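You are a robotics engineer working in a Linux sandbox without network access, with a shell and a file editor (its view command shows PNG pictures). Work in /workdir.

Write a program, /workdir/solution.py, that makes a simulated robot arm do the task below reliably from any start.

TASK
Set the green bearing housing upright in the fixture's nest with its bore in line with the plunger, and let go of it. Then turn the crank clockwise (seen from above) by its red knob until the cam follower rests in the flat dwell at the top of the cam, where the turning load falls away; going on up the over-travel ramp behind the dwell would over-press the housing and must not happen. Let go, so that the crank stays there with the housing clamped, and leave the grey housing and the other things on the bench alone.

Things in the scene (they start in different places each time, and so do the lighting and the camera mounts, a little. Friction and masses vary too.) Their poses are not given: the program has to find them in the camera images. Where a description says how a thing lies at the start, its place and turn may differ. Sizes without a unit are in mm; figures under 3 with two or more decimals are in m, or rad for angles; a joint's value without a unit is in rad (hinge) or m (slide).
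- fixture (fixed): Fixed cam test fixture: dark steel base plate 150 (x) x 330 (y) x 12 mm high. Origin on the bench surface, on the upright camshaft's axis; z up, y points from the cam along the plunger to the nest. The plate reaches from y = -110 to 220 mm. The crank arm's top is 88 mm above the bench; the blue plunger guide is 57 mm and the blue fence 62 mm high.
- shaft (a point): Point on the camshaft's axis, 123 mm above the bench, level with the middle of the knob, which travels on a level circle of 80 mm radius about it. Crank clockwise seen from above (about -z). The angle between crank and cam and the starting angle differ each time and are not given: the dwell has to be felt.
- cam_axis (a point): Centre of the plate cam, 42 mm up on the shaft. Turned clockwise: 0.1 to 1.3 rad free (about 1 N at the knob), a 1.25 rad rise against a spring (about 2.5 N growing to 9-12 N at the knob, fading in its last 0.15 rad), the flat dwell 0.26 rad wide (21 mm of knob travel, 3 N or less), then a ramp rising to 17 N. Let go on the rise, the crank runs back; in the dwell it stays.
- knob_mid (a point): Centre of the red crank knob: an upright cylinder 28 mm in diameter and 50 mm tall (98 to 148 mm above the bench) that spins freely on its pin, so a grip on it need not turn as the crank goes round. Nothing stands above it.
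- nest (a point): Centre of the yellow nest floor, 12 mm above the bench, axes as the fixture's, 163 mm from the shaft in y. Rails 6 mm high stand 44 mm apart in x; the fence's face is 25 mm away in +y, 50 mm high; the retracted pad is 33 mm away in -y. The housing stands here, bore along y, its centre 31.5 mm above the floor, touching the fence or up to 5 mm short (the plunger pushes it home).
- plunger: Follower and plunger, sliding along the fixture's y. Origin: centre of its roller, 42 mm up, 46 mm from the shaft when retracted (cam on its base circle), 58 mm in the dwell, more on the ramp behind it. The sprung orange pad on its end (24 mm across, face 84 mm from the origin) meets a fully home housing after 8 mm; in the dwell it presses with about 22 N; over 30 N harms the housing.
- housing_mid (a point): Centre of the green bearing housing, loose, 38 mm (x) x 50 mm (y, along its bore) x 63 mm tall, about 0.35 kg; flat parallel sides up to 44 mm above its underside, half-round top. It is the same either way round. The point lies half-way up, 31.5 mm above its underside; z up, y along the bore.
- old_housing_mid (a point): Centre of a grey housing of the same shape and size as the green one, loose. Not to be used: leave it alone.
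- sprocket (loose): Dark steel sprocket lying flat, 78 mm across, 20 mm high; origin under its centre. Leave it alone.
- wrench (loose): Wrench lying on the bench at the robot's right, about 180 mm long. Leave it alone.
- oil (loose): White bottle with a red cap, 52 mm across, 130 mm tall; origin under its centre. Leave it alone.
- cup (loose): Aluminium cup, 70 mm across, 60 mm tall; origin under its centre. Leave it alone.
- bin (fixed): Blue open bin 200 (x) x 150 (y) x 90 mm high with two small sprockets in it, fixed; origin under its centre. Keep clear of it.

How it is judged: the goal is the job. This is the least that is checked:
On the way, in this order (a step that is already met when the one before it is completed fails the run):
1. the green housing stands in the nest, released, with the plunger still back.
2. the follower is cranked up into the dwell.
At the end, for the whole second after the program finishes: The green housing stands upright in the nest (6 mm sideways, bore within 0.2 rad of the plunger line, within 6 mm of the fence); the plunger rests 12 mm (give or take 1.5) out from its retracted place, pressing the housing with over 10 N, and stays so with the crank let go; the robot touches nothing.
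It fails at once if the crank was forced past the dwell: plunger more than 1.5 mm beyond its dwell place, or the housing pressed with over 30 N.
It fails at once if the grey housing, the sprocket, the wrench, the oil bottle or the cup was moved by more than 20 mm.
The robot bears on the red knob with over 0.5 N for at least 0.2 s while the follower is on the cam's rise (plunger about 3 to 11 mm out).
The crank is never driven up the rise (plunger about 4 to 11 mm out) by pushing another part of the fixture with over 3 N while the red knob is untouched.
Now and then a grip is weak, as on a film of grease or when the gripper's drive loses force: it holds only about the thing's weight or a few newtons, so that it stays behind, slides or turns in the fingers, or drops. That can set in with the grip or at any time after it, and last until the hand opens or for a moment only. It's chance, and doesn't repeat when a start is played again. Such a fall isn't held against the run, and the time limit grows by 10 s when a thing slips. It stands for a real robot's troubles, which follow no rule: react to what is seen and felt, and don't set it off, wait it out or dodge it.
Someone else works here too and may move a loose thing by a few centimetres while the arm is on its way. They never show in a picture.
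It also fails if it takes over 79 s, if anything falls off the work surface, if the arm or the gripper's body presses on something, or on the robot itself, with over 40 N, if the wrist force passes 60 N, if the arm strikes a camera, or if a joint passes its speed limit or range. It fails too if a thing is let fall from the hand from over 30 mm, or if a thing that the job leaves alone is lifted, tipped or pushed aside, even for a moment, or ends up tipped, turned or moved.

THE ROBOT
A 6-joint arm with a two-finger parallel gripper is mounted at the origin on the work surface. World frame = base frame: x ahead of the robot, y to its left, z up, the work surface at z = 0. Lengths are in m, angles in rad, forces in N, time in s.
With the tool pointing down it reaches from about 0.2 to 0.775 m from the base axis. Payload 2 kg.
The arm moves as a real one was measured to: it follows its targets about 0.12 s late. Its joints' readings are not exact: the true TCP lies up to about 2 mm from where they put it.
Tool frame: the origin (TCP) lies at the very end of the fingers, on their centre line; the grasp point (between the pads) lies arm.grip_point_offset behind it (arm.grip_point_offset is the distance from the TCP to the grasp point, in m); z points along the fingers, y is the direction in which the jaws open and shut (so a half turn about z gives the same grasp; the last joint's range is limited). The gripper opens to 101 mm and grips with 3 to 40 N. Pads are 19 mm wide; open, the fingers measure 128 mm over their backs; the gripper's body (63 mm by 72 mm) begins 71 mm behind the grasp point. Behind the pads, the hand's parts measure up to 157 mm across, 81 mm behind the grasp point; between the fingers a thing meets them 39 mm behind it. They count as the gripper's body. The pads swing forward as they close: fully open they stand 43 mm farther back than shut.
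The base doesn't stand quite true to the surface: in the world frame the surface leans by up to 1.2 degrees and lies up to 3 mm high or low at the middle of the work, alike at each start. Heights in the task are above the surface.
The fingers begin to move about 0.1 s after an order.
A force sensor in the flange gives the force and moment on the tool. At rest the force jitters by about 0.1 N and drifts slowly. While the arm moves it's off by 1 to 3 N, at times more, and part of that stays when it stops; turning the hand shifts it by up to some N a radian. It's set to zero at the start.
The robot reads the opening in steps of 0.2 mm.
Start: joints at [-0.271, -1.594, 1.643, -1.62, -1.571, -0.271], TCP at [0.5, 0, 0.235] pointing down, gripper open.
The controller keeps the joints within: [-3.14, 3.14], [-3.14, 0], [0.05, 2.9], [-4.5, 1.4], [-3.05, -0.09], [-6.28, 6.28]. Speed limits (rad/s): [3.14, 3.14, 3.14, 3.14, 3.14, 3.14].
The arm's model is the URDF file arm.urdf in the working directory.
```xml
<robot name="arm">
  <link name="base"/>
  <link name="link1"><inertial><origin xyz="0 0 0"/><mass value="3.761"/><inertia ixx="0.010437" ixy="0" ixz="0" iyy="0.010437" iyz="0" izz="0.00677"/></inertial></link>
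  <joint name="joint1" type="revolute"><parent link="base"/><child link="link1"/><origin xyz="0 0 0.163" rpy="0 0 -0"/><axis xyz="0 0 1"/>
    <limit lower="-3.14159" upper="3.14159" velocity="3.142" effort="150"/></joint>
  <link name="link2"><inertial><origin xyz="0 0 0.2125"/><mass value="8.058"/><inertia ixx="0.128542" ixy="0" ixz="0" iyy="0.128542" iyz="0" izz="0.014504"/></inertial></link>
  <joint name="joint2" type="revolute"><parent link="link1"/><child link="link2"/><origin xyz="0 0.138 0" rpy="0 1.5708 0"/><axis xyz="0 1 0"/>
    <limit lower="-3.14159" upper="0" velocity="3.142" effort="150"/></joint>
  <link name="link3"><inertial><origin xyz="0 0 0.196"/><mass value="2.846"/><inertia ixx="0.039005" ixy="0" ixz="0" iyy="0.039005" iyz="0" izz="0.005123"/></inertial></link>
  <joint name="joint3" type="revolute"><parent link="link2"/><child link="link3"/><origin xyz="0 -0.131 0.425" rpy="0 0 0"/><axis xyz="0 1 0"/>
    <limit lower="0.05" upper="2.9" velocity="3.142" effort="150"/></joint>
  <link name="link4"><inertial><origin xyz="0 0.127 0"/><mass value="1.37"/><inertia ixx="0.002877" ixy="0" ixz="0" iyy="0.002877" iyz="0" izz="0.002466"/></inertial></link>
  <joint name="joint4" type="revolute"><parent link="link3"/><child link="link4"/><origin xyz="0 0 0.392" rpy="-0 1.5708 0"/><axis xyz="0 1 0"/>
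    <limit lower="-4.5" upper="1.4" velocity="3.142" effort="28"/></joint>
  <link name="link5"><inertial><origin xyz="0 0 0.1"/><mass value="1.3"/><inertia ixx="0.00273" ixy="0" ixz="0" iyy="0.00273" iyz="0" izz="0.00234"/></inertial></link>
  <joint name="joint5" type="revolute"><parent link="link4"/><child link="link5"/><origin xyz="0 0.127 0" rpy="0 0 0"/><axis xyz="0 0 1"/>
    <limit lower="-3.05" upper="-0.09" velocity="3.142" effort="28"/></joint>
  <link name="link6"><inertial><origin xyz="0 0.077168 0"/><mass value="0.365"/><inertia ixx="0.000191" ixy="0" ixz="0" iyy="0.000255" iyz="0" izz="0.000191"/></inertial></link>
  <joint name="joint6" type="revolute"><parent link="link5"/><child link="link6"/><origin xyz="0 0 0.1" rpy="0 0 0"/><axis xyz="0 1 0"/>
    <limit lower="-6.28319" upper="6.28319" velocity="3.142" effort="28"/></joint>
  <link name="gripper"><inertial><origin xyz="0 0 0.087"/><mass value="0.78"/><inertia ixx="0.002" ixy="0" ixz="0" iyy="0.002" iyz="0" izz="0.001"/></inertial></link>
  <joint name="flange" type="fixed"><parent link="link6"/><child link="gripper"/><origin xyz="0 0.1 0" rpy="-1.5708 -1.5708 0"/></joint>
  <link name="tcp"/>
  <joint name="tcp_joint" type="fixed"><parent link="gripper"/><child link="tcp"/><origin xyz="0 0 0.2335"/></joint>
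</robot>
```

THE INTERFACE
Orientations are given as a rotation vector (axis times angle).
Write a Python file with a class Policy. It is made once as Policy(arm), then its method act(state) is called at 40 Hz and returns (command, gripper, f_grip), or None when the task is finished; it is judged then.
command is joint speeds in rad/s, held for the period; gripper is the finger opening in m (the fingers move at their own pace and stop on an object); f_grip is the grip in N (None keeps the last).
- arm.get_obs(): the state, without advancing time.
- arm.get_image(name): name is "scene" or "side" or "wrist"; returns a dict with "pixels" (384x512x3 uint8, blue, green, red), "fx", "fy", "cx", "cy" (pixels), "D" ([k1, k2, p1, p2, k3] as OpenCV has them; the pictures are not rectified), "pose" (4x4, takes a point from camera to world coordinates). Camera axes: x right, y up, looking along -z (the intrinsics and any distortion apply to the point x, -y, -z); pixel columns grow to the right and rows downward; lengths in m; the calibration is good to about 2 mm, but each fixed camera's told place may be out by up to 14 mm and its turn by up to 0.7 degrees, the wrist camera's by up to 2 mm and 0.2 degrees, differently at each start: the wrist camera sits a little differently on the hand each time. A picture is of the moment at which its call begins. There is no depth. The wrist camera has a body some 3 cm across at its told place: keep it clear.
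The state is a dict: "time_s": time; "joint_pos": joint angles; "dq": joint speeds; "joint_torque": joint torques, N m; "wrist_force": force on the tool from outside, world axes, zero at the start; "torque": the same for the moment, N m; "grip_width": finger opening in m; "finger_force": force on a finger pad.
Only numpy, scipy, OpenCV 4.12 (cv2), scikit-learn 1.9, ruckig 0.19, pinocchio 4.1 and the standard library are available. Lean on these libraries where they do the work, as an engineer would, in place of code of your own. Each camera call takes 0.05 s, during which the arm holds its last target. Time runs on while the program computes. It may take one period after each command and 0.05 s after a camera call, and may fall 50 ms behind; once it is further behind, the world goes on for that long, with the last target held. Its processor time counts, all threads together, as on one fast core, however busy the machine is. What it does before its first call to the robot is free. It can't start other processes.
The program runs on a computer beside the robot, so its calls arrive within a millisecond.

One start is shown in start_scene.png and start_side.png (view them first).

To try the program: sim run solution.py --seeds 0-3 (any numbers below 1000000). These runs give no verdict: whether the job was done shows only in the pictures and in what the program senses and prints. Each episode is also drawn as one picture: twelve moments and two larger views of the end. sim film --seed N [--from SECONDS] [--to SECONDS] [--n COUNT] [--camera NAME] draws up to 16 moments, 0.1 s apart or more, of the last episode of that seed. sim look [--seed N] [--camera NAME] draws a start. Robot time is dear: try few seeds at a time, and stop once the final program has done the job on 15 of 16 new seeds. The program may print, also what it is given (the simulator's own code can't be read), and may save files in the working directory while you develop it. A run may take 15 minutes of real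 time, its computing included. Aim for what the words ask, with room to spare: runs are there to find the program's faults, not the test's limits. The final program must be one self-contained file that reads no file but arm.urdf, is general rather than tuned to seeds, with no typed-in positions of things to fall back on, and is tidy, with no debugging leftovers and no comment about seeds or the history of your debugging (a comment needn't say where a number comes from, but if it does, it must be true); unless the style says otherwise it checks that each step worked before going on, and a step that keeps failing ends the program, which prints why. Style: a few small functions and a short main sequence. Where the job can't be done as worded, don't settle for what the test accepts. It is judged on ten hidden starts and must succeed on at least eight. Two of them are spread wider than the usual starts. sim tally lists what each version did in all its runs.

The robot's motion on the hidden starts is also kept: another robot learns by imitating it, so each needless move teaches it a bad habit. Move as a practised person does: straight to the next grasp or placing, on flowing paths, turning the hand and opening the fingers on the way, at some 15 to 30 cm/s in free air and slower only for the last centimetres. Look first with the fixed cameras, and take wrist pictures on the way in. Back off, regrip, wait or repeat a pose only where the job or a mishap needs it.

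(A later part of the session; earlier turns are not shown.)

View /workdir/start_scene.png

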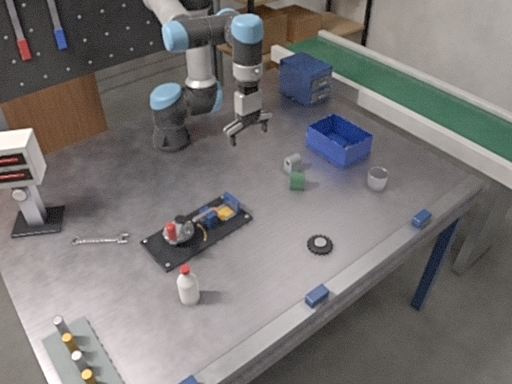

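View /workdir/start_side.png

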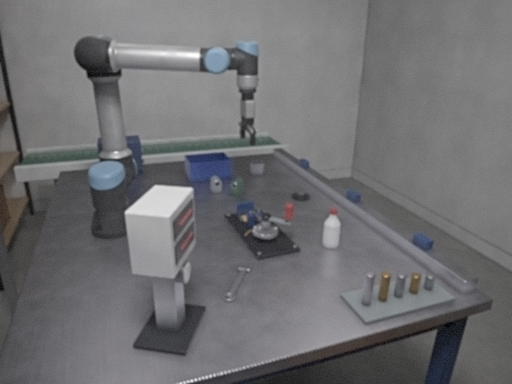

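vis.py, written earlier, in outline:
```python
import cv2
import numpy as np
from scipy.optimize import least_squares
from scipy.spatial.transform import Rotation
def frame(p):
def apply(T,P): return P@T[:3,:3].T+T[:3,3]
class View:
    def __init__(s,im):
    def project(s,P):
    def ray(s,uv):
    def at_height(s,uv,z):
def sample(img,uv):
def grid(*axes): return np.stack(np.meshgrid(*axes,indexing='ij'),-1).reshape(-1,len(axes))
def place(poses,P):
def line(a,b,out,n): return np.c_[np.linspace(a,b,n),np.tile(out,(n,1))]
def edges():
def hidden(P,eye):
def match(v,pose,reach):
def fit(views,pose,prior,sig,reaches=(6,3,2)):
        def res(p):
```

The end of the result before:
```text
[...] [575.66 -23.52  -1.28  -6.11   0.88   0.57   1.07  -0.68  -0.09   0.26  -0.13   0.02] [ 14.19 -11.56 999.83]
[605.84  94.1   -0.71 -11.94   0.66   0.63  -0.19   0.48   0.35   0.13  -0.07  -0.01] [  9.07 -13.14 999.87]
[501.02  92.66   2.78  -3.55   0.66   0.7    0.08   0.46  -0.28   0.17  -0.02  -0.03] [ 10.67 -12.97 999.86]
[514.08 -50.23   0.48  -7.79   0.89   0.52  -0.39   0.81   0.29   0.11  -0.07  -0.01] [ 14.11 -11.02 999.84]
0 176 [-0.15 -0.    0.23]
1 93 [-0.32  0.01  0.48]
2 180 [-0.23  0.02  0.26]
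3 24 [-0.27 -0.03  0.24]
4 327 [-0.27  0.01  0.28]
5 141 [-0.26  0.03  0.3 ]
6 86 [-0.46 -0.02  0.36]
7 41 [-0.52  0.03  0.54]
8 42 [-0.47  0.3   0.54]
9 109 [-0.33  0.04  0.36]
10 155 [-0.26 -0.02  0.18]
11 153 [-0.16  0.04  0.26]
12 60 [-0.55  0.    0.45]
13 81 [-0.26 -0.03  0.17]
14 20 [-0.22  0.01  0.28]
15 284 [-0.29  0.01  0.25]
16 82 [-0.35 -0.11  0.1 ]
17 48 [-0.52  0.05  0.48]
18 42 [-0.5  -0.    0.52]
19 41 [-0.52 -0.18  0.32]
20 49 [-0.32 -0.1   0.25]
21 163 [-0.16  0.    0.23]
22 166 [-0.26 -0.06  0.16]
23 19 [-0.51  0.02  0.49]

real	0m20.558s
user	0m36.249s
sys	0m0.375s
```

```bash
cd /workdir; cat >> vis.py <<'E'

_a=np.linspace(0,np.pi,13)
_prof=np.r_[np.c_[19*np.cos(_a),44+19*np.sin(_a)],[(-19,0),(19,0)]]
HOUSING=np.array([(x,y,z) for x in(-25,25) for y,z in _prof])*MM   # x along the bore
_a=np.linspace(0,2*np.pi,32,endpoint=False); DIRS=np.array([np.cos(_a),np.sin(_a)])
def blob(v,img,where,radius,floor):
    uv=v.project(where); px=radius*v.f[0]/np.linalg.norm(where-v.eye)
    roi=cv2.circle(np.zeros(img.shape,np.float32),tuple(uv.round().astype(int)),int(px),1,-1)
    sm=cv2.blur(img,(5,5))*roi; _,peak,_,at=cv2.minMaxLoc(sm)
    if peak<floor: return None
    m=(cv2.blur(img,(2,2))*0+img>.36*peak).astype(np.uint8)
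    m=cv2.morphologyEx(cv2.morphologyEx(m,cv2.MORPH_OPEN,np.ones((3,3))),cv2.MORPH_CLOSE,np.ones((7,7)))
    lab=cv2.connectedComponents(m)[1]
    return cv2.convexHull(cv2.findNonZero((lab==lab[at[1],at[0]]).astype(np.uint8)))[:,0].astype(float)
def fit_outline(v,hull,shape,pose,sig,base=np.eye(4)):
    sup=(hull@DIRS).max(0)
    res=lambda p:np.r_[(v.project(apply(base@frame(p),shape))@DIRS).max(0)-sup,(p-pose)/sig]
    r=least_squares(res,pose,loss='soft_l1',x_scale=[.001]*3+[.03]*3,max_nfev=12,ftol=1e-3)
    return r.x,np.sqrt(np.mean(r.fun[:-6]**2)),np.mean(r.fun[:-6])
E
cat > h.py <<'E'
from vis import *
import pickle,time
np.set_printoptions(precision=1,suppress=True,linewidth=160)
U=np.array([1e3]*3+[57.3]*3)
def coarse(v):
    G=grid(np.arange(.25,.85,.008),np.arange(-.4,.48,.008),[.03])
    y=np.nan_to_num(sample(cv2.blur(v.green,(5,7)),v.project(G)[None])[0]); return G[y.argmax()],y.max()
def yaws(v,c):
    uv=v.project(c).round().astype(int); W=v.green[uv[1]-20:uv[1]+21,uv[0]-20:uv[0]+21].clip(0); out=[]
    for a in np.arange(12)*np.pi/12:
        p=v.project(apply(frame([c[0],c[1],0,a,0,0]),HOUSING))-v.project(c)+15
        t=cv2.fillConvexPoly(np.zeros((31,31),np.uint8),cv2.convexHull((p*16).astype(np.int32)),255,cv2.LINE_8,4)
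        t=cv2.GaussianBlur(cv2.erode(t,np.ones((2,2))).astype(np.float32),(0,0),1.6)
        out.append(cv2.matchTemplate(W,t,cv2.TM_CCOEFF_NORMED).max())
    return np.array(out)
ims=[]
for k in range(8):
    o=pickle.load(open(f'data/probe_{k:02d}.pkl','rb')); V=[View(i) for i in o]
    S=[]
    for v in V[:2]:
        c,s=coarse(v); S.append(yaws(v,c)); print(k,c*1e3,round(s,3),S[-1].argmax()*15,S[-1]*100)
    print('   sum',(S[0]+S[1]).argmax()*15)
    c,_=coarse(V[0])
    for v in V[2:]:
        h=blob(v,v.green,c,.07,.08)
        if h is None: continue
        t=time.process_time()
        m=v.at_height(h.mean(0),.035)[0]
        R=[fit_outline(v,h,HOUSING,np.array([m[0],m[1],0,a,0,0]),np.array([.1,.1,.002,10,.003,.003])) for a in (0,1.05,2.1)]
        p,e,b=min(R,key=lambda r:r[1]); p[3]%=np.pi; print('      ',p*U,round(e,2),round(b,2),round(time.process_time()-t,3))
        im=cv2.resize(v.px,None,fx=3,fy=3); q=v.project(apply(frame(p),HOUSING))
        cv2.polylines(im,[cv2.convexHull((q*3+1).astype(np.int32))],1,(0,0,255)); cv2.polylines(im,[(h*3+1).astype(np.int32)],1,(255,255,0))
        ims.append(cv2.getRectSubPix(im,(300,300),tuple(q.mean(0)*3)))
ims+=[ims[0]*0]*6
cv2.imwrite('m.png',np.vstack([np.hstack(ims[i:i+6]) for i in range(0,len(ims)-6,6)]))
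E
python3 h.py
```

View /workdir/m.png

```text
0 [658. 168.  30.] 0.149 150 [91.3 90.2 90.7 90.7 87.1 85.4 83.1 84.9 90.1 92.3 94.4 93.3]
0 [666. 136.  30.] 0.061 60 [73.4 74.5 74.5 80.3 83.4 82.3 79.5 74.1 73.8 73.6 76.8 78.6]
   sum 165
       [654.6 205.7 -24.4 174.8  -0.1  -0. ] 0.8 0.13 0.031
       [655.6 189.7  -3.1 174.   -0.2  -0. ] 5.02 4.47 0.029
       [665.5 206.  -64.9 178.1   0.4   0. ] 8.76 3.66 0.032
       [672.  206.5 -29.9   3.9  -0.1  -0. ] 4.32 1.44 0.021
       [ 752.9  547.5 -462.5   94.6    0.     0. ] 8.51 7.53 0.029
1 [442. 256.  30.] 0.056 135 [67.3 65.9 67.8 71.7 67.  64.7 65.3 67.8 73.1 78.3 74.3 70.4]
1 [498. 232.  30.] 0.085 75 [87.4 87.  87.2 89.1 91.8 93.5 90.3 87.3 86.4 86.  87.5 91.2]
   sum 135
       [488.6 228.5 -28.1 147.7   0.    0. ] 1.95 0.76 0.025
       [481.9 226.3 -24.3 147.9   0.    0. ] 0.75 0.34 0.017
       [481.3 210.3 -22.8 147.6   0.    0.1] 1.06 0.35 0.023
       [453.5 231.4 -79.9 142.6   0.    0. ] 3.51 -1.49 0.026
       [491.9 261.6 -88.3  85.6  -0.   -0. ] 2.59 0.79 0.031
2 [466. 248.  30.] 0.115 135 [67.7 67.1 71.4 75.9 71.8 70.3 72.6 76.7 83.9 86.7 78.5 71.2]
2 [474. 184.  30.] 0.083 90 [83.9 81.6 82.2 83.9 87.1 88.5 88.7 84.7 82.3 81.  82.6 87.9]
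   sum 135
       [473.9 241.1 -25.4 129.5   0.   -0. ] 2.25 0.54 0.027
       [468.4 239.  -20.9 123.4  -0.   -0. ] 0.57 0.27 0.022
       [452.6 228.  -41.  121.7   0.    0.1] 1.6 0.58 0.017
       [466.5 234.4 -28.9 118.3   0.    0. ] 1.92 0.63 0.012
3 [474. 320.  30.] 0.12 105 [85.1 87.5 91.2 92.3 90.6 90.3 91.  92.7 92.3 87.6 85.5 84.8]
3 [490. 280.  30.] 0.033 75 [56.6 54.2 54.6 57.7 61.6 68.7 62.3 58.5 55.7 54.5 56.5 59.1]
   sum 75
       [ 422.2  390.9 -234.2  160.9    0.1    0.1] 14.87 10.1 0.017
       [ 397.9  388.1 -152.3  164.3   -0.     0. ] 2.93 1.36 0.023
       [459.9 312.4 -46.7 125.1  -0.   -0. ] 3.81 1.1 0.015
       [485.  299.9 -23.1  84.3   0.1   0.3] 2.86 0.66 0.02
       [ 487.4  373.1 -116.3   80.2    0.     0.1] 3.6 1.74 0.027
4 [490. 200.  30.] 0.156 45 [83.3 84.1 86.8 90.9 87.9 86.3 86.3 87.4 89.  87.5 87.2 84.1]
4 [538. 320.  30.] 0.031 75 [47.2 46.1 46.9 50.7 56.4 61.6 54.1 49.1 45.3 44.7 46.9 50.4]
   sum 75
       [503.4 204.1 -24.5  71.1   0.    0. ] 1.55 0.63 0.016
       [494.2 206.4 -28.3  72.1   0.    0. ] 1.01 0.43 0.02
       [502.8 188.5  -7.7  70.1  -0.1   0.1] 1.62 1.41 0.022
       [497.8 192.4 -19.   71.7   0.    0.1] 1.72 0.18 0.022
       [503.1 208.  -28.4  71.8   0.   -0.4] 1.31 -0.09 0.021
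       [ 484.3  358.6 -216.4   60.4   -0.    -0.1] 3.75 1.71 0.03
5 [410. 352.  30.] 0.112 135 [66.7 66.6 70.3 74.5 71.1 70.5 73.  77.6 82.4 83.7 76.3 69. ]
5 [450. 336.  30.] 0.053 75 [74.5 70.3 69.4 73.7 77.7 84.3 82.  76.8 71.5 70.3 73.2 76.2]
   sum 90
       [426.6 343.  -56.3 135.8  -0.   -0. ] 4.27 1.48 0.029
       [447.4 326.3 -16.7 110.7   0.    0. ] 1.19 0.39 0.021
6 [674. 168.  30.] 0.116 30 [90.  90.3 91.9 91.2 87.3 84.4 82.9 85.2 86.7 89.3 90.9 90.7]
6 [730. 208.  30.] 0.091 45 [94.1 94.4 95.3 97.3 97.2 94.8 94.  93.1 92.9 94.  96.  95.9]
   sum 45
       [ 684.1  233.6 -166.6    4.6    0.    -0.1] 2.42 -1.06 0.032
       [ 664.6  123.7 -225.2   92.3   -0.5   -2. ] 9.97 6.39 0.025
       [703.7 162.6 -12.8   5.6   0.1   0.1] 1.82 0.58 0.019
7 [562. 144.  30.] 0.109 120 [87.3 88.5 90.9 93.2 92.  92.4 93.2 93.5 93.8 91.5 90.6 87.9]
7 [578. 200.  30.] 0.042 60 [78.8 79.  78.9 80.8 82.9 81.6 81.3 80.1 78.5 78.2 80.5 81.1]
   sum 60
       [569.8 141.7 -56.6  86.1  -0.2  -0. ] 1.55 0.64 0.022
       [564.8 126.9 -24.1  89.4  -0.    0. ] 1.4 0.56 0.017
       [565.4 108.9 -23.6  90.6   0.    0.1] 0.89 0.45 0.017
       [561.9 114.  -38.7  62.8  -0.1   0. ] 6.66 1.44 0.019
       [579.1 140.6 -53.1  92.5  -0.1   0.9] 1.54 -0.11 0.023
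       [576.3 132.7 -16.6  89.1  -0.    0. ] 0.72 0.19 0.02
```

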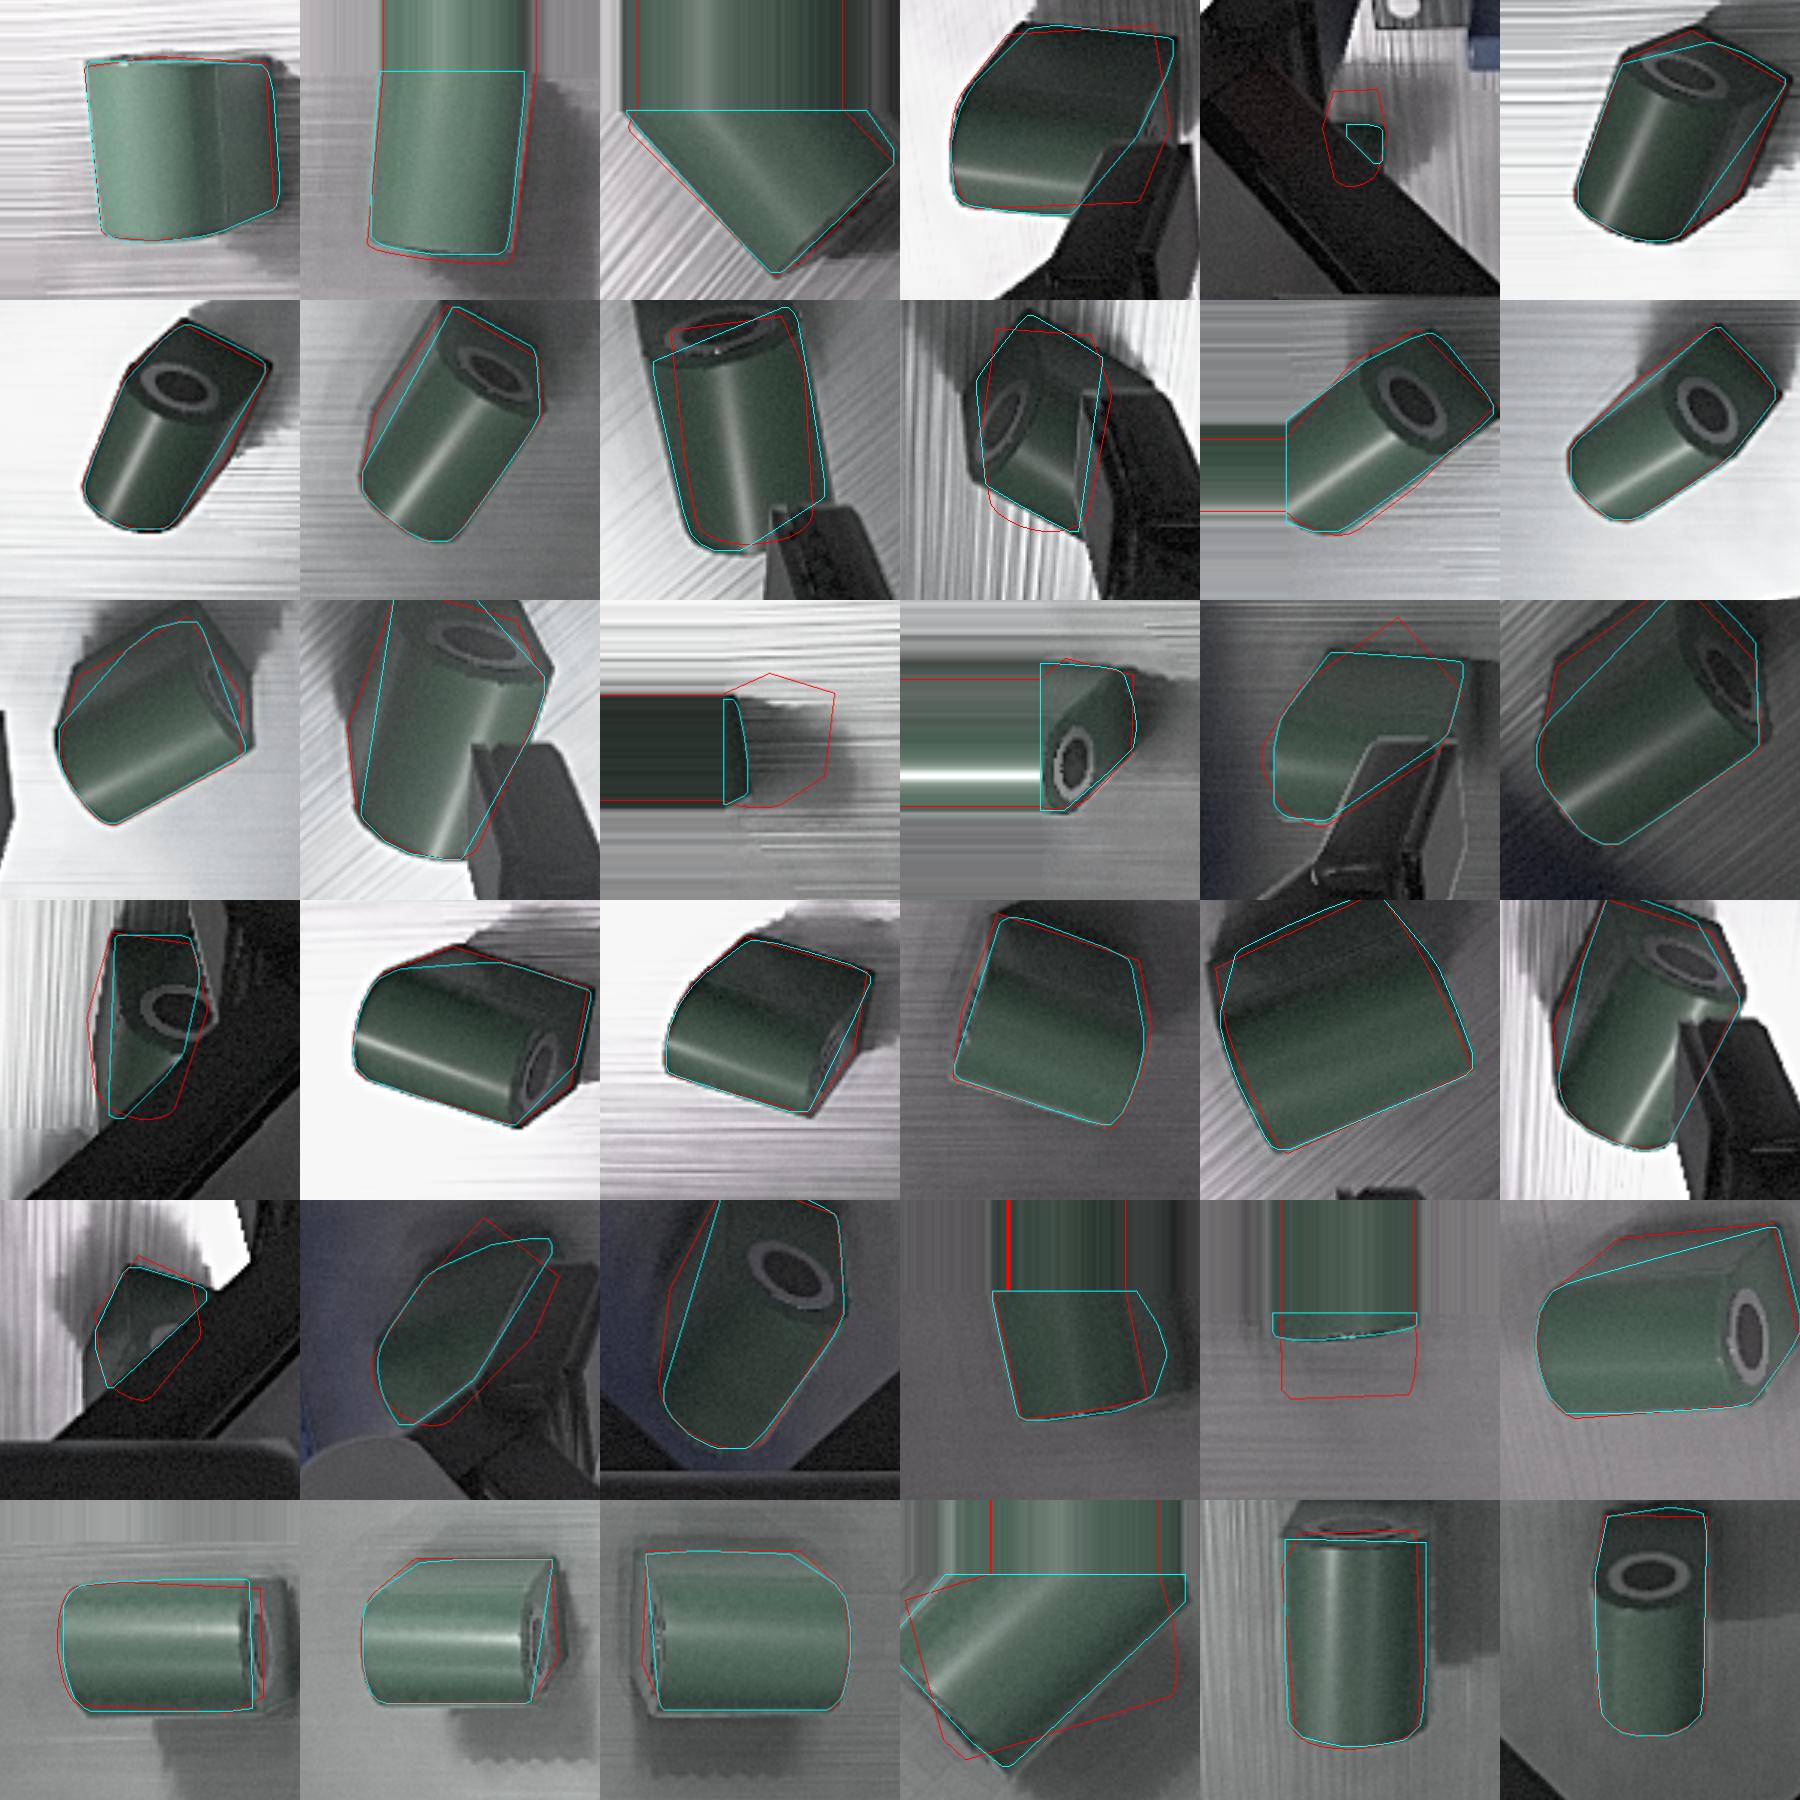

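```bash
cd /workdir; cat > solution.py <<'E'
"""Set the green housing in the fixture's nest, then crank the cam into its dwell.

A pose is (x, y, z, yaw, pitch, roll) of a frame whose z points up:
  hand     at the TCP; x towards the wrist camera, y along the jaws' travel
  housing  at the middle of its underside; x along the bore
  fixture  on the bench under the nest's centre; y from the cam to the fence
"""
import cv2
import numpy as np
import pinocchio as pin
import ruckig
from numpy.linalg import inv, norm
from scipy.optimize import least_squares
from scipy.spatial.transform import Rotation

cv2.setNumThreads(1)
MM, DT, TRIES = 1e-3, 0.025, 4
FLIP = np.diag([1.0, -1, -1, 1])

OPENING, GRIP = 57 * MM, 25.0
GRASP = np.array([0, 0, -16 * MM, 0, 0, 0])              # the housing in the hand's frame
SEAT = np.array([0, -3 * MM, 12 * MM, -np.pi / 2, 0, 0])  # the housing in the fixture's frame
SHAFT = np.array([0, -163, 0]) * MM
CRANK, KNOB_FOOT, KNOB_TOP = 80 * MM, 98 * MM, 148 * MM


class Failed(Exception):
    """The job cannot go on."""


# ---------------------------------------------------------------- geometry

def frame(pose):
    T = np.eye(4)
    T[:3, :3], T[:3, 3] = pin.rpy.rpyToMatrix(*pose[:2:-1]), pose[:3]
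    return T


def pose_of(T):
    return np.r_[T[:3, 3], Rotation.from_matrix(T[:3, :3]).as_euler("ZYX")]


def apply(T, points):
    return points @ T[:3, :3].T + T[:3, 3]


def nearest(angle, to, period):
    """The equivalent of `angle` that lies nearest `to`."""
    return angle - period * np.round((angle - to) / period)


def grid(*axes):
    return np.stack(np.meshgrid(*axes, indexing="ij"), -1).reshape(-1, len(axes))


def circle(angles):
    return np.stack([np.cos(angles), np.sin(angles), 0 * angles], -1)


def fixture_edges():
    """Points on the outlines of the fixture's bright parts, and their outward normals."""
    def line(a, b, out, n):
        return np.c_[np.linspace(a, b, n), np.tile(out, (n, 1))]

    def arc(centre, radius, angles):
        return np.c_[centre + abs(radius) * circle(angles), np.sign(radius) * circle(angles)]

    parts = [line((-18, -25, 12), (18, -25, 12), (0, -1, 0), 8)]                     # nest floor
    for s in (-1, 1):
        parts += [line((32 * s, -16, 18), (32 * s, 20, 18), (s, 0, 0), 8),           # rail
                  line((25 * s, -18.5, 18), (29 * s, -18.5, 18), (0, -1, 0), 2),
                  line((24.5 * s, -74, 57), (24.5 * s, -52, 57), (s, 0, 0), 5),      # guide
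                  line((10 * s, -48, 57), (21 * s, -48, 57), (0, 1, 0), 3),
                  line((10 * s, -77, 57), (21 * s, -77, 57), (0, -1, 0), 3),
                  line((6 * s, -105, 60), (6 * s, -80, 60), (s, 0, 0), 6)]           # plunger
        parts += [arc((62 * s, y, 17), 6, np.arange(12) * np.pi / 6) for y in (42.5, -258.3)]  # bolts
        parts += [arc((0, -163, 12.4), r, np.pi / 2 + s * np.linspace(0.25, 0.8, 6))  # painted arc
                  for r in (70.3, -67.6)]
    edges = np.vstack(parts)
    return edges[:, :3] * MM, edges[:, 3:]


EDGE, EDGE_OUT = fixture_edges()
BLOCKS = np.array([[(-37, 23, 0), (37, 39, 62)], [(-26, -79, 0), (26, -46, 56)],
                   [(-14, -42, 30), (14, -31, 54)]]) * MM                  # fence, guide, pad
ARCH = (0, 0, 44 * MM) + 19 * MM * np.roll(circle(np.linspace(0, np.pi, 13)), 1, axis=1)
HOUSING_TOP = np.vstack([ARCH + (x, 0, 0) for x in (-25 * MM, 25 * MM)])
HOUSING = np.vstack([HOUSING_TOP, grid([-25, 25], [-19, 19], [0]) * MM])
RIM = circle(np.arange(16) * np.pi / 8)
KNOB = np.vstack([14 * MM * RIM + (0, 0, z) for z in (0, KNOB_TOP - KNOB_FOOT)])


# ------------------------------------------------------------------ vision

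class View:
    """One picture as maps of brightness and of colour, with its camera."""

    def __init__(self, arm, name):
        image = arm.get_image(name)
        self.to_world = image["pose"] @ FLIP
        self.to_camera, self.eye = inv(self.to_world), self.to_world[:3, 3]
        self.focal = np.array([image["fx"], image["fy"]])
        self.centre = np.array([image["cx"], image["cy"]])
        self.k1, self.k2 = image["D"][:2]
        b, g, r = cv2.split(cv2.log(cv2.GaussianBlur(np.float32(image["pixels"]), (0, 0), 0.8) + 12))
        self.light = np.maximum(np.maximum(b, g), r)
        b, r = (c - np.median((c - g)[::6, ::6]) for c in (b, r))        # the bench is grey
        self.red, self.green = r - np.maximum(g, b), g - np.maximum(r, b)
        self.blue, self.yellow = b - np.maximum(r, g), np.minimum(r, g) - b

    def project(self, points):
        p = apply(self.to_camera, points)
        xy = p[..., :2] / np.maximum(p[..., 2:], MM)
        r2 = np.minimum((xy ** 2).sum(-1, keepdims=True), 1.5)
        return xy * (1 + self.k1 * r2 + self.k2 * r2 ** 2) * self.focal + self.centre

    def slide(self, point, pixel):
        """`point` moved at its own height until it shows at `pixel`."""
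        return np.r_[least_squares(lambda xy: self.project(np.r_[xy, point[2]]) - pixel,
                                   point[:2], method="lm").x, point[2]]


def sample(image, pixels, outside=0.0):
    at = np.float32(pixels).reshape(-1, pixels.shape[-2], 2)
    return cv2.remap(image, at, None, cv2.INTER_LINEAR, borderValue=outside).reshape(pixels.shape[:-1])


def match_shape(view, colour, shapes, reach):
    """Slide each candidate (a list of convex solids) over a colour map, up to `reach` away.
    Returns the candidates' scores and where their middles fit best."""
    middle = np.mean([solids[0].mean(0) for solids in shapes], 0)
    per_m = view.focal[0] / norm(middle - view.eye)
    step, half = max(1.0, per_m * 1.6 * MM), 50 * MM * per_m
    size, margin = int(half / step), int(reach * per_m / step)
    span = np.arange(-size - margin, size + margin + 1) * step
    origin = view.project(middle)
    window = sample(colour, origin + np.stack(np.meshgrid(span, span), -1)).clip(0, 0.3)
    scores, pixels = [], []
    for solids in shapes:
        template = np.zeros((2 * size + 1,) * 2, np.float32)
        for solid in solids:
            outline = cv2.convexHull(np.int32(16 * ((view.project(solid) - origin) / step + size)))
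            template += cv2.fillConvexPoly(0 * template, outline, 1, shift=4)
        template = cv2.GaussianBlur(cv2.erode(template, np.ones((2, 2))), (0, 0), 1.5)
        template -= template.mean()
        fit = cv2.matchTemplate(window, template / norm(template), cv2.TM_CCORR)
        _, best, _, at = cv2.minMaxLoc(fit)
        scores.append(best / max(norm(window - window.mean()), 1.0))
        pixels.append(origin + (np.array(at) - margin + 0.5) * step)
    best = int(np.argmax(scores))
    return np.array(scores), view.slide(middle, pixels[best]) - middle


def snap(view, pixels, normals, reach, strength):
    """Move outline pixels along their normals to the strongest edge; flag those that found one."""
    steps = np.arange(-reach - 1, reach + 1.1, 0.5)
    at = pixels[:, None] + steps[:, None] * normals[:, None]
    light, green = (sample(m, at, np.nan) for m in (view.light, view.green))
    edge = np.nan_to_num(strength(light[:, :-4] - light[:, 4:], green[:, :-4] - green[:, 4:]))
    k = edge.argmax(1).clip(1, edge.shape[1] - 2)
    a, b, c = (edge[np.arange(len(k)), k + i] for i in (-1, 0, 1))
    shift = steps[k + 2] + 0.25 * (a - c) / np.minimum(a - 2 * b + c, -1e-6)
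    return pixels + shift[:, None] * normals, (b > 0.12) & (b >= a) & (b >= c)


def fit_edges(views, matcher, pose, spread, base=np.eye(4), reaches=(6, 3, 2)):
    """Refine a pose (in the frame `base`) on edges; `spread` says how far it may be out.
    Returns it with the number of edge points that agree with it."""
    prior = pose
    for reach in reaches:
        matches = [(view, *matcher(view, base @ frame(pose), reach)) for view in views]

        def misses(p):
            T = base @ frame(p)
            return np.concatenate([((view.project(apply(T, points)) - pixels) * normals).sum(1)
                                   for view, points, pixels, normals in matches])

        def cost(p):
            r = misses(p) * 4 / reach
            return np.r_[np.sign(r) * np.sqrt(np.log1p(r ** 2)), (p - prior) / spread]

        pose = least_squares(cost, pose, x_scale=[MM] * 3 + [0.02] * 3, max_nfev=6).x
    return pose, int((abs(misses(pose)) < 1).sum())


def match_fixture(view, T, reach):
    sight = apply(inv(T), view.eye) - EDGE
    t = (BLOCKS[:, :, None] - EDGE) / np.where(sight == 0, 1e-9, sight)
    enter, leave = t.min(1).max(-1), t.max(1).min(-1)
    hidden = ((enter < leave) & (leave > 0)).any(0)
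    side_shows = ((sight * EDGE_OUT).sum(1) > 20 * MM) & (EDGE[:, 2] > 17.5 * MM)
    pixels = view.project(apply(T, EDGE))
    along = view.project(apply(T, EDGE + MM * np.cross(EDGE_OUT, (0, 0, 1)))) - pixels
    normals = along[:, ::-1] * (1, -1) / norm(along, axis=1, keepdims=True)
    behind_hand = (pixels[:, 1] > 160) & (abs(pixels[:, 0] - view.centre[0]) < pixels[:, 1] - 100)
    pixels, found = snap(view, pixels, normals, reach, lambda light, green: light)
    use = found & ~(hidden | side_shows | behind_hand)
    return EDGE[use], pixels[use], normals[use]


def match_housing(view, T, reach):
    corners = view.project(apply(T, HOUSING))
    hull = cv2.convexHull(np.float32(corners), returnPoints=False)[:, 0]
    sides = corners[np.roll(hull, -1)] - corners[hull]
    lengths = norm(sides, axis=1)
    ends = np.r_[0, lengths.cumsum()]
    side, part = np.divmod(np.interp(np.arange(0.5, 72) / 72 * ends[-1], ends, range(len(ends))), 1)
    side, part = side.astype(int), part[:, None]
    points = HOUSING[hull[side]] * (1 - part) + HOUSING[np.roll(hull, -1)[side]] * part
    normals = (sides[:, ::-1] * (1, -1) / lengths[:, None])[side]
    pixels, found = snap(view, view.project(apply(T, points)), normals, reach,
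                         lambda light, green: abs(light).clip(0, 0.6) + 4 * green)
    return points[found], pixels[found], normals[found]


def search_fixture(view, places):
    """The best of many (x, y, yaw): a dark plate with a yellow nest between two blue blocks."""
    def at(image, points, outside=0.0):
        x, y, z = points.T * MM
        c, s = np.cos(places[:, 2:]), np.sin(places[:, 2:])
        world = np.stack([places[:, :1] + c * x - s * y, places[:, 1:2] + s * x + c * y, 0 * c + z], -1)
        return sample(image, view.project(world), outside)

    def rim(d):
        return np.r_[grid([-75 - d, 75 + d], np.linspace(-260, 45, 9), [12]), grid([-55, 55], [57 + d], [12])]

    dark = np.nan_to_num(at(view.light, rim(12), np.nan) - at(view.light, rim(-4), np.nan))
    blue = np.r_[grid([-28, 0, 28], [31], [60]), grid([-16, 16], [-70, -56], [57])]
    score = (dark.clip(-0.3, 0.3).mean(1) + at(view.blue, blue).clip(0, 0.2).mean(1)
             + at(view.yellow, grid([-17, 17], [-20, 0, 15], [12])).clip(0, 0.3).mean(1))
    return places[score.argmax()], score.max()


def home_in(view, place, reach):
    """A level fixture pose within `reach` of (x, y, yaw), by a coarse search and a fine one."""
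    for shift, turn, n in ((reach, 0.12, 13), (reach / 8, 0.03, 5)):
        shifts = np.linspace(-shift, shift, n)
        place, _ = search_fixture(view, place + grid(shifts, shifts, np.linspace(-turn, turn, 7)))
    return np.array([*place[:2], 0, place[2], 0, 0])


def bench_peaks(view, colour, height, count):
    """The strongest spots of a colour within the arm's reach, at a given height."""
    spots = grid(np.arange(0.2, 0.82, 0.008), np.arange(-0.48, 0.48, 0.008), [height])
    spots = spots[norm(spots, axis=1) < 0.82]
    return spots[np.argsort(-sample(cv2.blur(colour, (5, 5)), view.project(spots)[None])[0])[:count]]


def find_fixture(scene):
    spots = bench_peaks(scene, scene.yellow, 12 * MM, 40)
    places = np.array([(x, y, yaw) for x, y, _ in spots for yaw in np.arange(-np.pi, np.pi, 0.1)])
    place, score = search_fixture(scene, places)
    if score < 0.15:
        raise Failed("the fixture is not to be seen")
    return home_in(scene, place, 16 * MM)


def match_upright(view, pose, turns, reach):
    frames = [frame(pose + (0, 0, 0, turn, 0, 0)) for turn in turns]
    return match_shape(view, view.green, [[apply(T, HOUSING), apply(T, HOUSING_TOP)] for T in frames], reach)


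def find_housing(scene, side):
    """Rough pose of the green housing from the fixed cameras."""
    pose = np.r_[bench_peaks(scene, scene.green, 35 * MM, 1)[0, :2], 0, 0, 0, 0]
    turns = np.arange(12) * np.pi / 12
    (a, shift), (b, _) = (match_upright(view, pose, turns, 40 * MM) for view in (scene, side))
    return pose + np.r_[shift, turns[(a + b).argmax()], 0, 0]


def refine_housing(view, pose):
    """Pose of the standing housing near `pose` in a wrist picture, or None."""
    for turns, reach in ((np.arange(-5, 5) * np.pi / 10, 70 * MM), (np.linspace(-0.3, 0.3, 7), 10 * MM)):
        scores, shift = match_upright(view, pose, turns, reach)
        pose = pose + np.r_[shift, turns[scores.argmax()], 0, 0]
    pose, agree = fit_edges([view], match_housing, pose, np.array([0.01, 0.01, 0.001, 0.2, 0.005, 0.005]))
    print("DBG housing", pose * U, scores.max().round(2), agree)
    return pose if scores.max() > 0.5 and agree > 35 else None


def knob_at(fixture, angles, height):
    return apply(frame(fixture), SHAFT + CRANK * circle(np.asarray(angles)) + (0, 0, height))


def find_knob(view, fixture):
    """The crank's angle in the fixture's frame, or None."""
    angles = np.arange(0, 2 * np.pi, 0.04)
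    red = np.mean([sample(cv2.blur(view.red, (5, 5)), view.project(knob_at(fixture, angles, z))[None])[0]
                   for z in (0.110, 0.125, 0.140)], 0)
    if red.max() < 0.1:
        return None
    foot = knob_at(fixture, angles[red.argmax()], KNOB_FOOT)
    scores, shift = match_shape(view, view.red, [[KNOB + foot]], 25 * MM)
    x, y, _ = apply(inv(frame(fixture)), foot + shift) - SHAFT
    print("DBG knob", red.max(), scores, np.hypot(x, y), np.arctan2(y, x))
    return np.arctan2(y, x) if scores[0] > 0.5 else None


# ------------------------------------------------------------------ motion

class Glide:
    """Some coordinates moving smoothly to a goal that may change at any time."""

    def __init__(self, start, speed, accel):
        n = len(start)
        self.otg, self.now, self.next = ruckig.Ruckig(n, DT), ruckig.InputParameter(n), ruckig.OutputParameter(n)
        self.speed = np.array(speed)
        self.now.max_acceleration, self.now.max_jerk = accel, 7 * np.array(accel)
        self.now.synchronization = ruckig.Synchronization.Phase
        self.set(start)

    def set(self, at):
        self.now.current_position = self.at = np.array(at)
        self.now.current_velocity = self.now.current_acceleration = 0 * self.at
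        self.to(at)

    def to(self, goal, pace=1.0):
        self.now.target_position, self.now.max_velocity = np.array(goal), pace * self.speed
        self.otg.reset()
        path = ruckig.Trajectory(len(self.at))
        self.otg.calculate(self.now, path)
        self.time_left = path.duration

    def step(self):
        self.otg.update(self.now, self.next)
        self.next.pass_to_input(self.now)
        self.at, self.time_left = np.array(self.next.new_position), self.time_left - DT


class Hand:
    """The arm as a hand that glides across the bench and up and down independently."""
    ACROSS = [0, 1, 3, 4, 5]

    def __init__(self, arm):
        self.model = pin.buildModelFromUrdf("arm.urdf")
        self.data, self.tcp = self.model.createData(), self.model.getFrameId("tcp")
        self.arm, state = arm, arm.get_obs()
        self.force = np.zeros(3)
        self.sense(state)
        self.q, self.opening, self.grip = np.array(state["joint_pos"]), OPENING, GRIP
        self.across = Glide(self.pose[self.ACROSS], [0.23, 0.23, 1.7, 1, 1], [0.7, 0.7, 5, 3, 3])
        self.height = Glide(self.pose[2:3], [0.2], [0.9])

    def tool(self, q):
        pin.framesForwardKinematics(self.model, self.data, np.asarray(q))
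        return self.data.oMf[self.tcp].homogeneous @ FLIP

    def sense(self, state):
        self.pose, self.width = pose_of(self.tool(state["joint_pos"])), state["grip_width"]
        self.force = self.force + 0.6 * (state["wrist_force"] - self.force)

    @property
    def target(self):
        return np.insert(self.across.at, 2, self.height.at)

    def command(self):
        self.across.step()
        self.height.step()
        goal, q = frame(self.target), self.q
        for _ in range(2):
            T = self.tool(q)
            error = np.r_[goal[:3, 3] - T[:3, 3], pin.log3(goal[:3, :3] @ T[:3, :3].T)]
            J = pin.computeFrameJacobian(self.model, self.data, q, self.tcp, pin.LOCAL_WORLD_ALIGNED)
            q = q + np.linalg.solve(J, error)
        speeds = ((q - self.q) / DT).clip(-2.6, 2.6)
        self.q = self.q + speeds * DT
        return speeds, self.opening, self.grip

    def cross(self, pose):
        self.across.to(pose[self.ACROSS])

    def level(self, z, speed=0.2):
        self.height.to([z], speed / self.height.speed[0])

    def hold(self, pose):
        self.across.set(pose[self.ACROSS])
        self.height.set(pose[2:3])

    def look(self):
        """A wrist picture that remembers where the hand was."""
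        hand = self.tool(self.arm.get_obs()["joint_pos"])
        view = View(self.arm, "wrist")
        view.hand = hand
        return view

    def holds(self, width):
        return abs(self.width - width) < 3 * MM


def until(done, limit=6.0):
    for _ in range(round(limit / DT)):
        if done():
            return True
        yield
    return False


def descend(hand, z, speed, push=8.0):
    """Go down to z; stop and return False if something is met first."""
    rest = hand.force[2]
    hand.level(z, speed)
    yield from until(lambda: hand.force[2] - rest > push or hand.pose[2] < z + 1.5 * MM)
    if hand.force[2] - rest > push:
        hand.hold(hand.pose)
        return False
    return True


def close(hand, width):
    """Close the fingers; True if they stopped on something of this width."""
    hand.opening, widths = 0.0, []
    for _ in range(80):
        yield
        widths.append(hand.width)
        if len(widths) > 8 and widths[-4] - widths[-1] < 0.3 * MM:
            break
    return hand.holds(width)


def let_go(hand, z):
    """Open the fingers and start up to height z."""
    hand.opening = OPENING
    yield from until(lambda: hand.width > OPENING - 10 * MM, 1.5)
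    hand.level(z)


# ----------------------------------------------------------------- the job

U = np.array([1e3] * 3 + [57.3] * 3)


def pick(hand, housing, final_yaw):
    """Grip the housing by its flat sides, looking on the way in. True if it is held."""
    housing[3] = nearest(housing[3], (hand.target[3] + final_yaw) / 2, np.pi)
    hand.cross(housing)
    hand.level(0.115, np.clip(abs(hand.pose[2] - 0.115) / (hand.across.time_left + 0.1), 0.05, 0.2))
    yield from until(lambda: hand.across.time_left < 0.3)
    for _ in range(TRIES + 1):
        seen = refine_housing(hand.look(), housing)
        if seen is None:
            return False
        moved, housing = (seen - housing)[:4] / (8 * MM, 8 * MM, 1, 0.25), seen
        hand.cross(housing)
        if hand.pose[2] < 0.105 and norm(moved) < 1:
            break
        hand.level(0.085, 0.1)
        yield from until(lambda: hand.across.time_left < 0.15 and hand.pose[2] < 0.105)
    else:
        return False
    return (yield from descend(hand, housing[2] - GRASP[2], 0.12)) and (yield from close(hand, 38 * MM))


def place(hand, fixture):
    """Carry the housing to the nest and set it down. Returns the fixture's pose as now seen."""
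    def goal():
        return pose_of(frame(fixture) @ frame(SEAT) @ inv(frame(grasp)))

    grasp, views, start = GRASP, [], hand.target[2]
    hand.level(0.105)
    yield from until(lambda: hand.target[2] > start + 0.04)
    hand.cross(goal())
    for lead in (0.35, 0.0):
        yield from until(lambda: hand.across.time_left < lead)
        views.append(hand.look())
        if len(views) == 1:
            fixture = home_in(views[0], fixture[[0, 1, 3]], 42 * MM)
        fixture, agree = fit_edges(views, match_fixture, fixture, np.array([0.01, 0.01, 0.003, 0.1, 0.012, 0.012]))
        grasp, held = fit_edges(views[-1:], match_housing, grasp,
                                np.array([0.003, 0.003, 0.003, 0.005, 0.02, 0.005]), views[-1].hand)
        print("DBG fixture", fixture * U, agree, "grasp", grasp * U, held)
        hand.cross(goal())
    z = goal()[2]
    hand.level(z + 4 * MM, 0.1)
    yield from until(lambda: hand.target[2] < z + 14 * MM)
    yield from descend(hand, z - 5 * MM, 0.015, 4.0)
    print("DBG touch", (hand.pose[2] - z) / MM)
    return fixture


def take_knob(hand, fixture, angle):
    """Grip the knob, jaws set square to where the load will peak. Returns the crank's angle or None."""
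    yaw = nearest(fixture[3] + angle - 1.7, hand.target[3], np.pi)
    hand.cross(np.r_[knob_at(fixture, angle, 0.123), yaw, 0, 0])
    yield from until(lambda: hand.across.time_left < 0.1)
    angle = find_knob(hand.look(), fixture)
    if angle is None:
        return None
    grip = knob_at(fixture, angle, KNOB_FOOT + 8 * MM)
    hand.cross(np.r_[grip, yaw, 0, 0])
    yield from until(lambda: hand.across.time_left < 0.25)
    held = (yield from descend(hand, grip[2], 0.12)) and (yield from close(hand, 28 * MM))
    return angle if held else None


def turn_crank(hand, fixture, angle, rest):
    """Crank clockwise until the load falls away, giving way radially and vertically."""
    F, attitude = frame(fixture), hand.target[3:]
    x, y, z = apply(inv(F), hand.target[:3]) - SHAFT
    start, radius = nearest(np.arctan2(y, x), angle, 2 * np.pi), np.hypot(x, y)
    turn, peak, end = Glide([0.0], [0.9], [4.0]), 0.0, None
    turn.to([3.0])
    while turn.time_left > -0.15:
        x, y, _ = apply(inv(F), hand.pose[:3]) - SHAFT
        now = nearest(np.arctan2(y, x), start - turn.at[0], 2 * np.pi)
        force = (hand.force - rest) @ F[:3, :3]
        outward, load = force @ circle(now), force @ circle(now + np.pi / 2)
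        print("CR", start - now, turn.at[0], load, outward, force[2], radius, z, hand.width)
        if peak < 4.5 <= load:
            turn.to([3.0], 0.55)
        peak = max(peak, load)
        if end is None and (peak > 6.5 and load < 0.55 * peak or load > 15):
            end = start - now + 0.17
            turn.to([end], 0.55)
        turn.step()
        radius += 0.001 * DT * outward
        z += 0.0005 * DT * force[2]
        hand.hold(np.r_[apply(F, SHAFT + radius * circle(start - turn.at[0]) + (0, 0, z)), attitude])
        yield
    return start - turn.at[0]


def job(arm, hand):
    scene, side = View(arm, "scene"), View(arm, "side")
    rough = find_fixture(scene)
    angle = find_knob(scene, rough)
    housing = find_housing(scene, side)
    print("DBG", rough * U, housing * U)
    if not (yield from pick(hand, housing, rough[3] + SEAT[3])):
        raise Failed("pick")
    fixture = yield from place(hand, rough)
    yield from let_go(hand, 0.17)
    yield from until(lambda: hand.pose[2] > 0.085)
    seen = refine_housing(hand.look(), pose_of(frame(fixture) @ frame(SEAT)))
    print("DBG seat", pose_of(inv(frame(fixture)) @ frame(seen)) * U)
    yield from until(lambda: hand.target[2] > 0.13)
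    angle = yield from take_knob(hand, fixture, angle)
    if angle is None:
        raise Failed("knob")
    angle = yield from turn_crank(hand, fixture, angle, hand.rest)
    yield from let_go(hand, 0.17)
    yield from until(lambda: hand.pose[2] > 0.165)
    print("DBG end", angle, find_knob(hand.look(), fixture))


class Policy:
    def __init__(self, arm):
        self.hand = Hand(arm)
        self.steps = job(arm, self.hand)

    def act(self, state):
        self.hand.sense(state)
        try:
            next(self.steps)
        except StopIteration:
            return None
        except Failed as why:
            print("Giving up:", why)
            return None
        return self.hand.command()
E
sed -i 's/    hand.opening, widths = 0.0, \[\]/    hand.opening, widths, hand.rest = 0.0, [], hand.force/' solution.py
cat > hooks.py <<'E'

# ---- development hooks
import pickle,os,time,traceback,builtins
np.set_printoptions(precision=2,suppress=True,linewidth=170)
LOG=dict(images=[],ticks=[],cr=[],msg=[]); NOW=[0]
def print(*a):
    if a[0]=='CR': LOG['cr'].append([NOW[0],*a[1:]])
    else: builtins.print(f'{NOW[0]:.2f}',*a); LOG['msg'].append((NOW[0],a))
class Spy:
    def __init__(s,arm): s.arm=arm; s.get_obs=arm.get_obs
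    def get_image(s,n):
        st=s.arm.get_obs(); im=s.arm.get_image(n); LOG['images'].append(dict(im,name=n,st=st)); return im
Base=Policy
class Policy(Base):
    def __init__(s,arm): super().__init__(Spy(arm))
    def act(s,st):
        NOW[0]=st['time_s']
        try: r=super().act(st)
        except Exception: builtins.print(traceback.format_exc()); r=None
        h=s.hand; LOG['ticks'].append(np.r_[st['time_s'],h.pose,h.target,st['wrist_force'],st['grip_width'],st['finger_force'],h.opening,st['torque']])
        if r is None:
            for n in('scene','wrist'): s.hand.arm.get_image(n)
            f=f'logs/{time.time():.2f}.pkl'; pickle.dump(LOG,open(f,'wb')); builtins.print('log',f)
        return r
E
mkdir -p logs; cat > go.sh <<'E'
cat solution.py hooks.py $2 > dev.py; sim run dev.py --seeds $1
E
cat > off.py <<'E'
import solution as S, pickle, numpy as np,time
np.set_printoptions(precision=2,suppress=True,linewidth=170)
class A:
    def __init__(s,im): s.im=im
    def get_image(s,n): return s.im
mk=lambda im:S.View(A(im),'')
if __name__=='__main__':
  for k in range(8):
    V=[mk(i) for i in pickle.load(open(f'data/probe_{k:02d}.pkl','rb'))]
    t=time.process_time(); f=S.find_fixture(V[0]); S.find_knob(V[0],f); h=S.find_housing(V[0],V[1]); print(k,f*S.U,h*S.U,time.process_time()-t)
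    for v in V[3:7]:
        t=time.process_time(); S.refine_housing(v,h); 
    print(time.process_time()-t)
    g=S.home_in(V[7],f[[0,1,3]],.042); g,n=S.fit_edges([V[7]],S.match_fixture,g,np.array([0.01, 0.01, 0.003, 0.1, 0.012, 0.012])); print('   fix',g*S.U,n)
E
python3 off.py
```

```text
DBG knob 0.6545531 [0.91] 0.0820693360529398 -0.627301305320296
0 [558.33  57.     0.     3.35   0.     0.  ] [672.   158.83   0.   165.01   0.     0.  ] 0.05767112699999988
DBG housing [658.05 193.06  -2.62 176.59  -0.29  -0.47] 0.91 64
DBG housing [651.97 190.78  -0.58 178.84   0.    -0.  ] 0.9 20
DBG housing [650.02 197.17  -0.52 206.33   0.13  -0.06] 0.7 5
DBG housing [661.28 180.05   0.14 224.02  -0.02   0.1 ] 0.84 21
0.03502328599999993
   fix [559.92  63.19   1.28   1.83   0.05  -0.08] 36
DBG knob 0.36131442 [0.94] 0.0823529966431546 -1.1986223200028383
1 [661.33  98.67   0.   -12.12   0.     0.  ] [466.49 236.91   0.    45.     0.     0.  ] 0.05385880799999998
DBG housing [493.47 213.    -2.93 -32.09   0.2    0.31] 0.81 54
DBG housing [494.67 209.52  -2.   -30.85   0.2    0.08] 0.89 68
DBG housing [494.99 211.26  -2.84 -30.53   0.1    0.11] 0.86 62
DBG housing [506.77 203.2   -0.01  85.14  -0.02  -0.04] 0.71 22
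0.020319454999999875
   fix [679.65  87.02   0.81 -14.09   0.75   0.33] 57
DBG knob 0.5570252 [0.92] 0.0780573981571958 -0.8269922557618513
2 [511.33   2.     0.    11.37   0.     0.  ] [486.24 222.92   0.   120.01   0.     0.  ] 0.04957833800000011
DBG housing [479.69 227.4   -2.7  124.41  -0.17  -0.03] 0.81 57
DBG housing [478.38 223.53  -3.62 122.5   -0.44   0.23] 0.91 68
DBG housing [483.42 225.26  -0.92 117.94  -0.17  -0.11] 0.84 33
DBG housing [498.83 194.73  -0.09 104.92   0.01  -0.01] 0.37 14
0.034209508
   fix [493.63  13.57  -1.51  12.81   0.61   1.5 ] 71
DBG knob 0.6153862 [0.92] 0.0806203722522378 -1.1749644433940358
3 [656.    62.33   0.    -6.97   0.     0.  ] [481.94 298.29   0.   105.01   0.     0.  ] 0.06268476699999992
DBG housing [494.56 251.86  -0.03 161.62  -0.01  -0.01] 0.69 17
DBG housing [488.75 295.71  -0.14 135.54  -0.    -0.09] 0.81 19
DBG housing [495.54 287.38  -2.38  87.21  -0.04   0.26] 0.87 58
DBG housing [510.4  257.88   0.24 104.29   0.02   0.02] 0.64 23
0.043178629999999885
   fix [665.03  49.73  -2.48 -11.89   0.99   0.77] 60
DBG knob 0.64533097 [0.83] 0.07824609438464784 -0.6235042311532191
4 [569.   -32.     0.    -5.25   0.     0.  ] [505.39 181.48   0.    45.     0.     0.  ] 0.06309513000000022
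DBG housing [507.34 191.49  -2.29  66.44  -0.28   0.15] 0.88 50
DBG housing [506.75 188.34  -1.52  75.61   0.66   0.09] 0.93 31
DBG housing [507.24 189.12  -0.63  70.77   0.08   0.24] 0.94 53
DBG housing [506.27 192.4   -2.95  72.38  -0.5   -0.11] 0.81 48
0.0379533000000003
   fix [575.16 -24.68  -0.87  -6.42   1.01   0.32] 71
DBG knob 0.43763208 [0.94] 0.08230109236181862 -1.4314057479107396
5 [584.67 102.33   0.    -9.26   0.     0.  ] [436.09 320.88   0.   120.01   0.     0.  ] 0.054394960000000214
DBG housing [480.81 278.67   0.13 130.81   0.     0.  ] 0.61 13
DBG housing [466.32 320.88  -0.03 144.96   0.01  -0.09] 0.81 21
DBG housing [456.96 317.62  -1.8  109.06  -0.14   0.03] 0.85 60
DBG housing [422.06 339.89   0.04  75.03   0.02   0.02] 0.1 19
0.02981625099999974
   fix [606.59  93.69  -0.16 -12.26  -0.02   0.11] 22
DBG knob 0.30450052 [0.92] 0.08465570519984064 -1.5427213205679895
6 [497.    96.     0.    -2.38   0.     0.  ] [687.33 158.54   0.    45.     0.     0.  ] 0.051545198999999986
DBG housing [691.86 141.68  -0.07 102.42  -0.01  -0.02] 0.82 25
DBG housing [667.95 156.33   0.   -56.46   0.     0.  ] 0.39 0
DBG housing [598.11 149.63  -0.01  39.36  -0.     0.  ] 0.0 5
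DBG housing [697.03 155.56  -0.84   4.15  -0.    -0.15] 0.88 46
0.03199894300000006
   fix [502.75  93.47   0.88  -4.35   0.04  -0.06] 27
DBG knob 0.7229922 [0.89] 0.07427425972841849 -0.7154780569848371
7 [500.33 -33.67   0.    -4.1    0.     0.  ] [565.36 135.14   0.    90.01   0.     0.  ] 0.052248148999999966
DBG housing [571.68 118.2   -2.83  91.15  -0.1    0.75] 0.9 58
DBG housing [574.86 117.29   1.5   90.51  -0.27  -0.32] 0.92 42
DBG housing [575.54 116.91   0.17  90.15  -0.14   0.02] 0.8 28
DBG housing [574.26 117.3   -0.82  89.55   0.07   0.06] 0.9 39
0.03081071799999968
   fix [514.85 -49.85   2.29  -7.89   0.74  -0.05] 61
```

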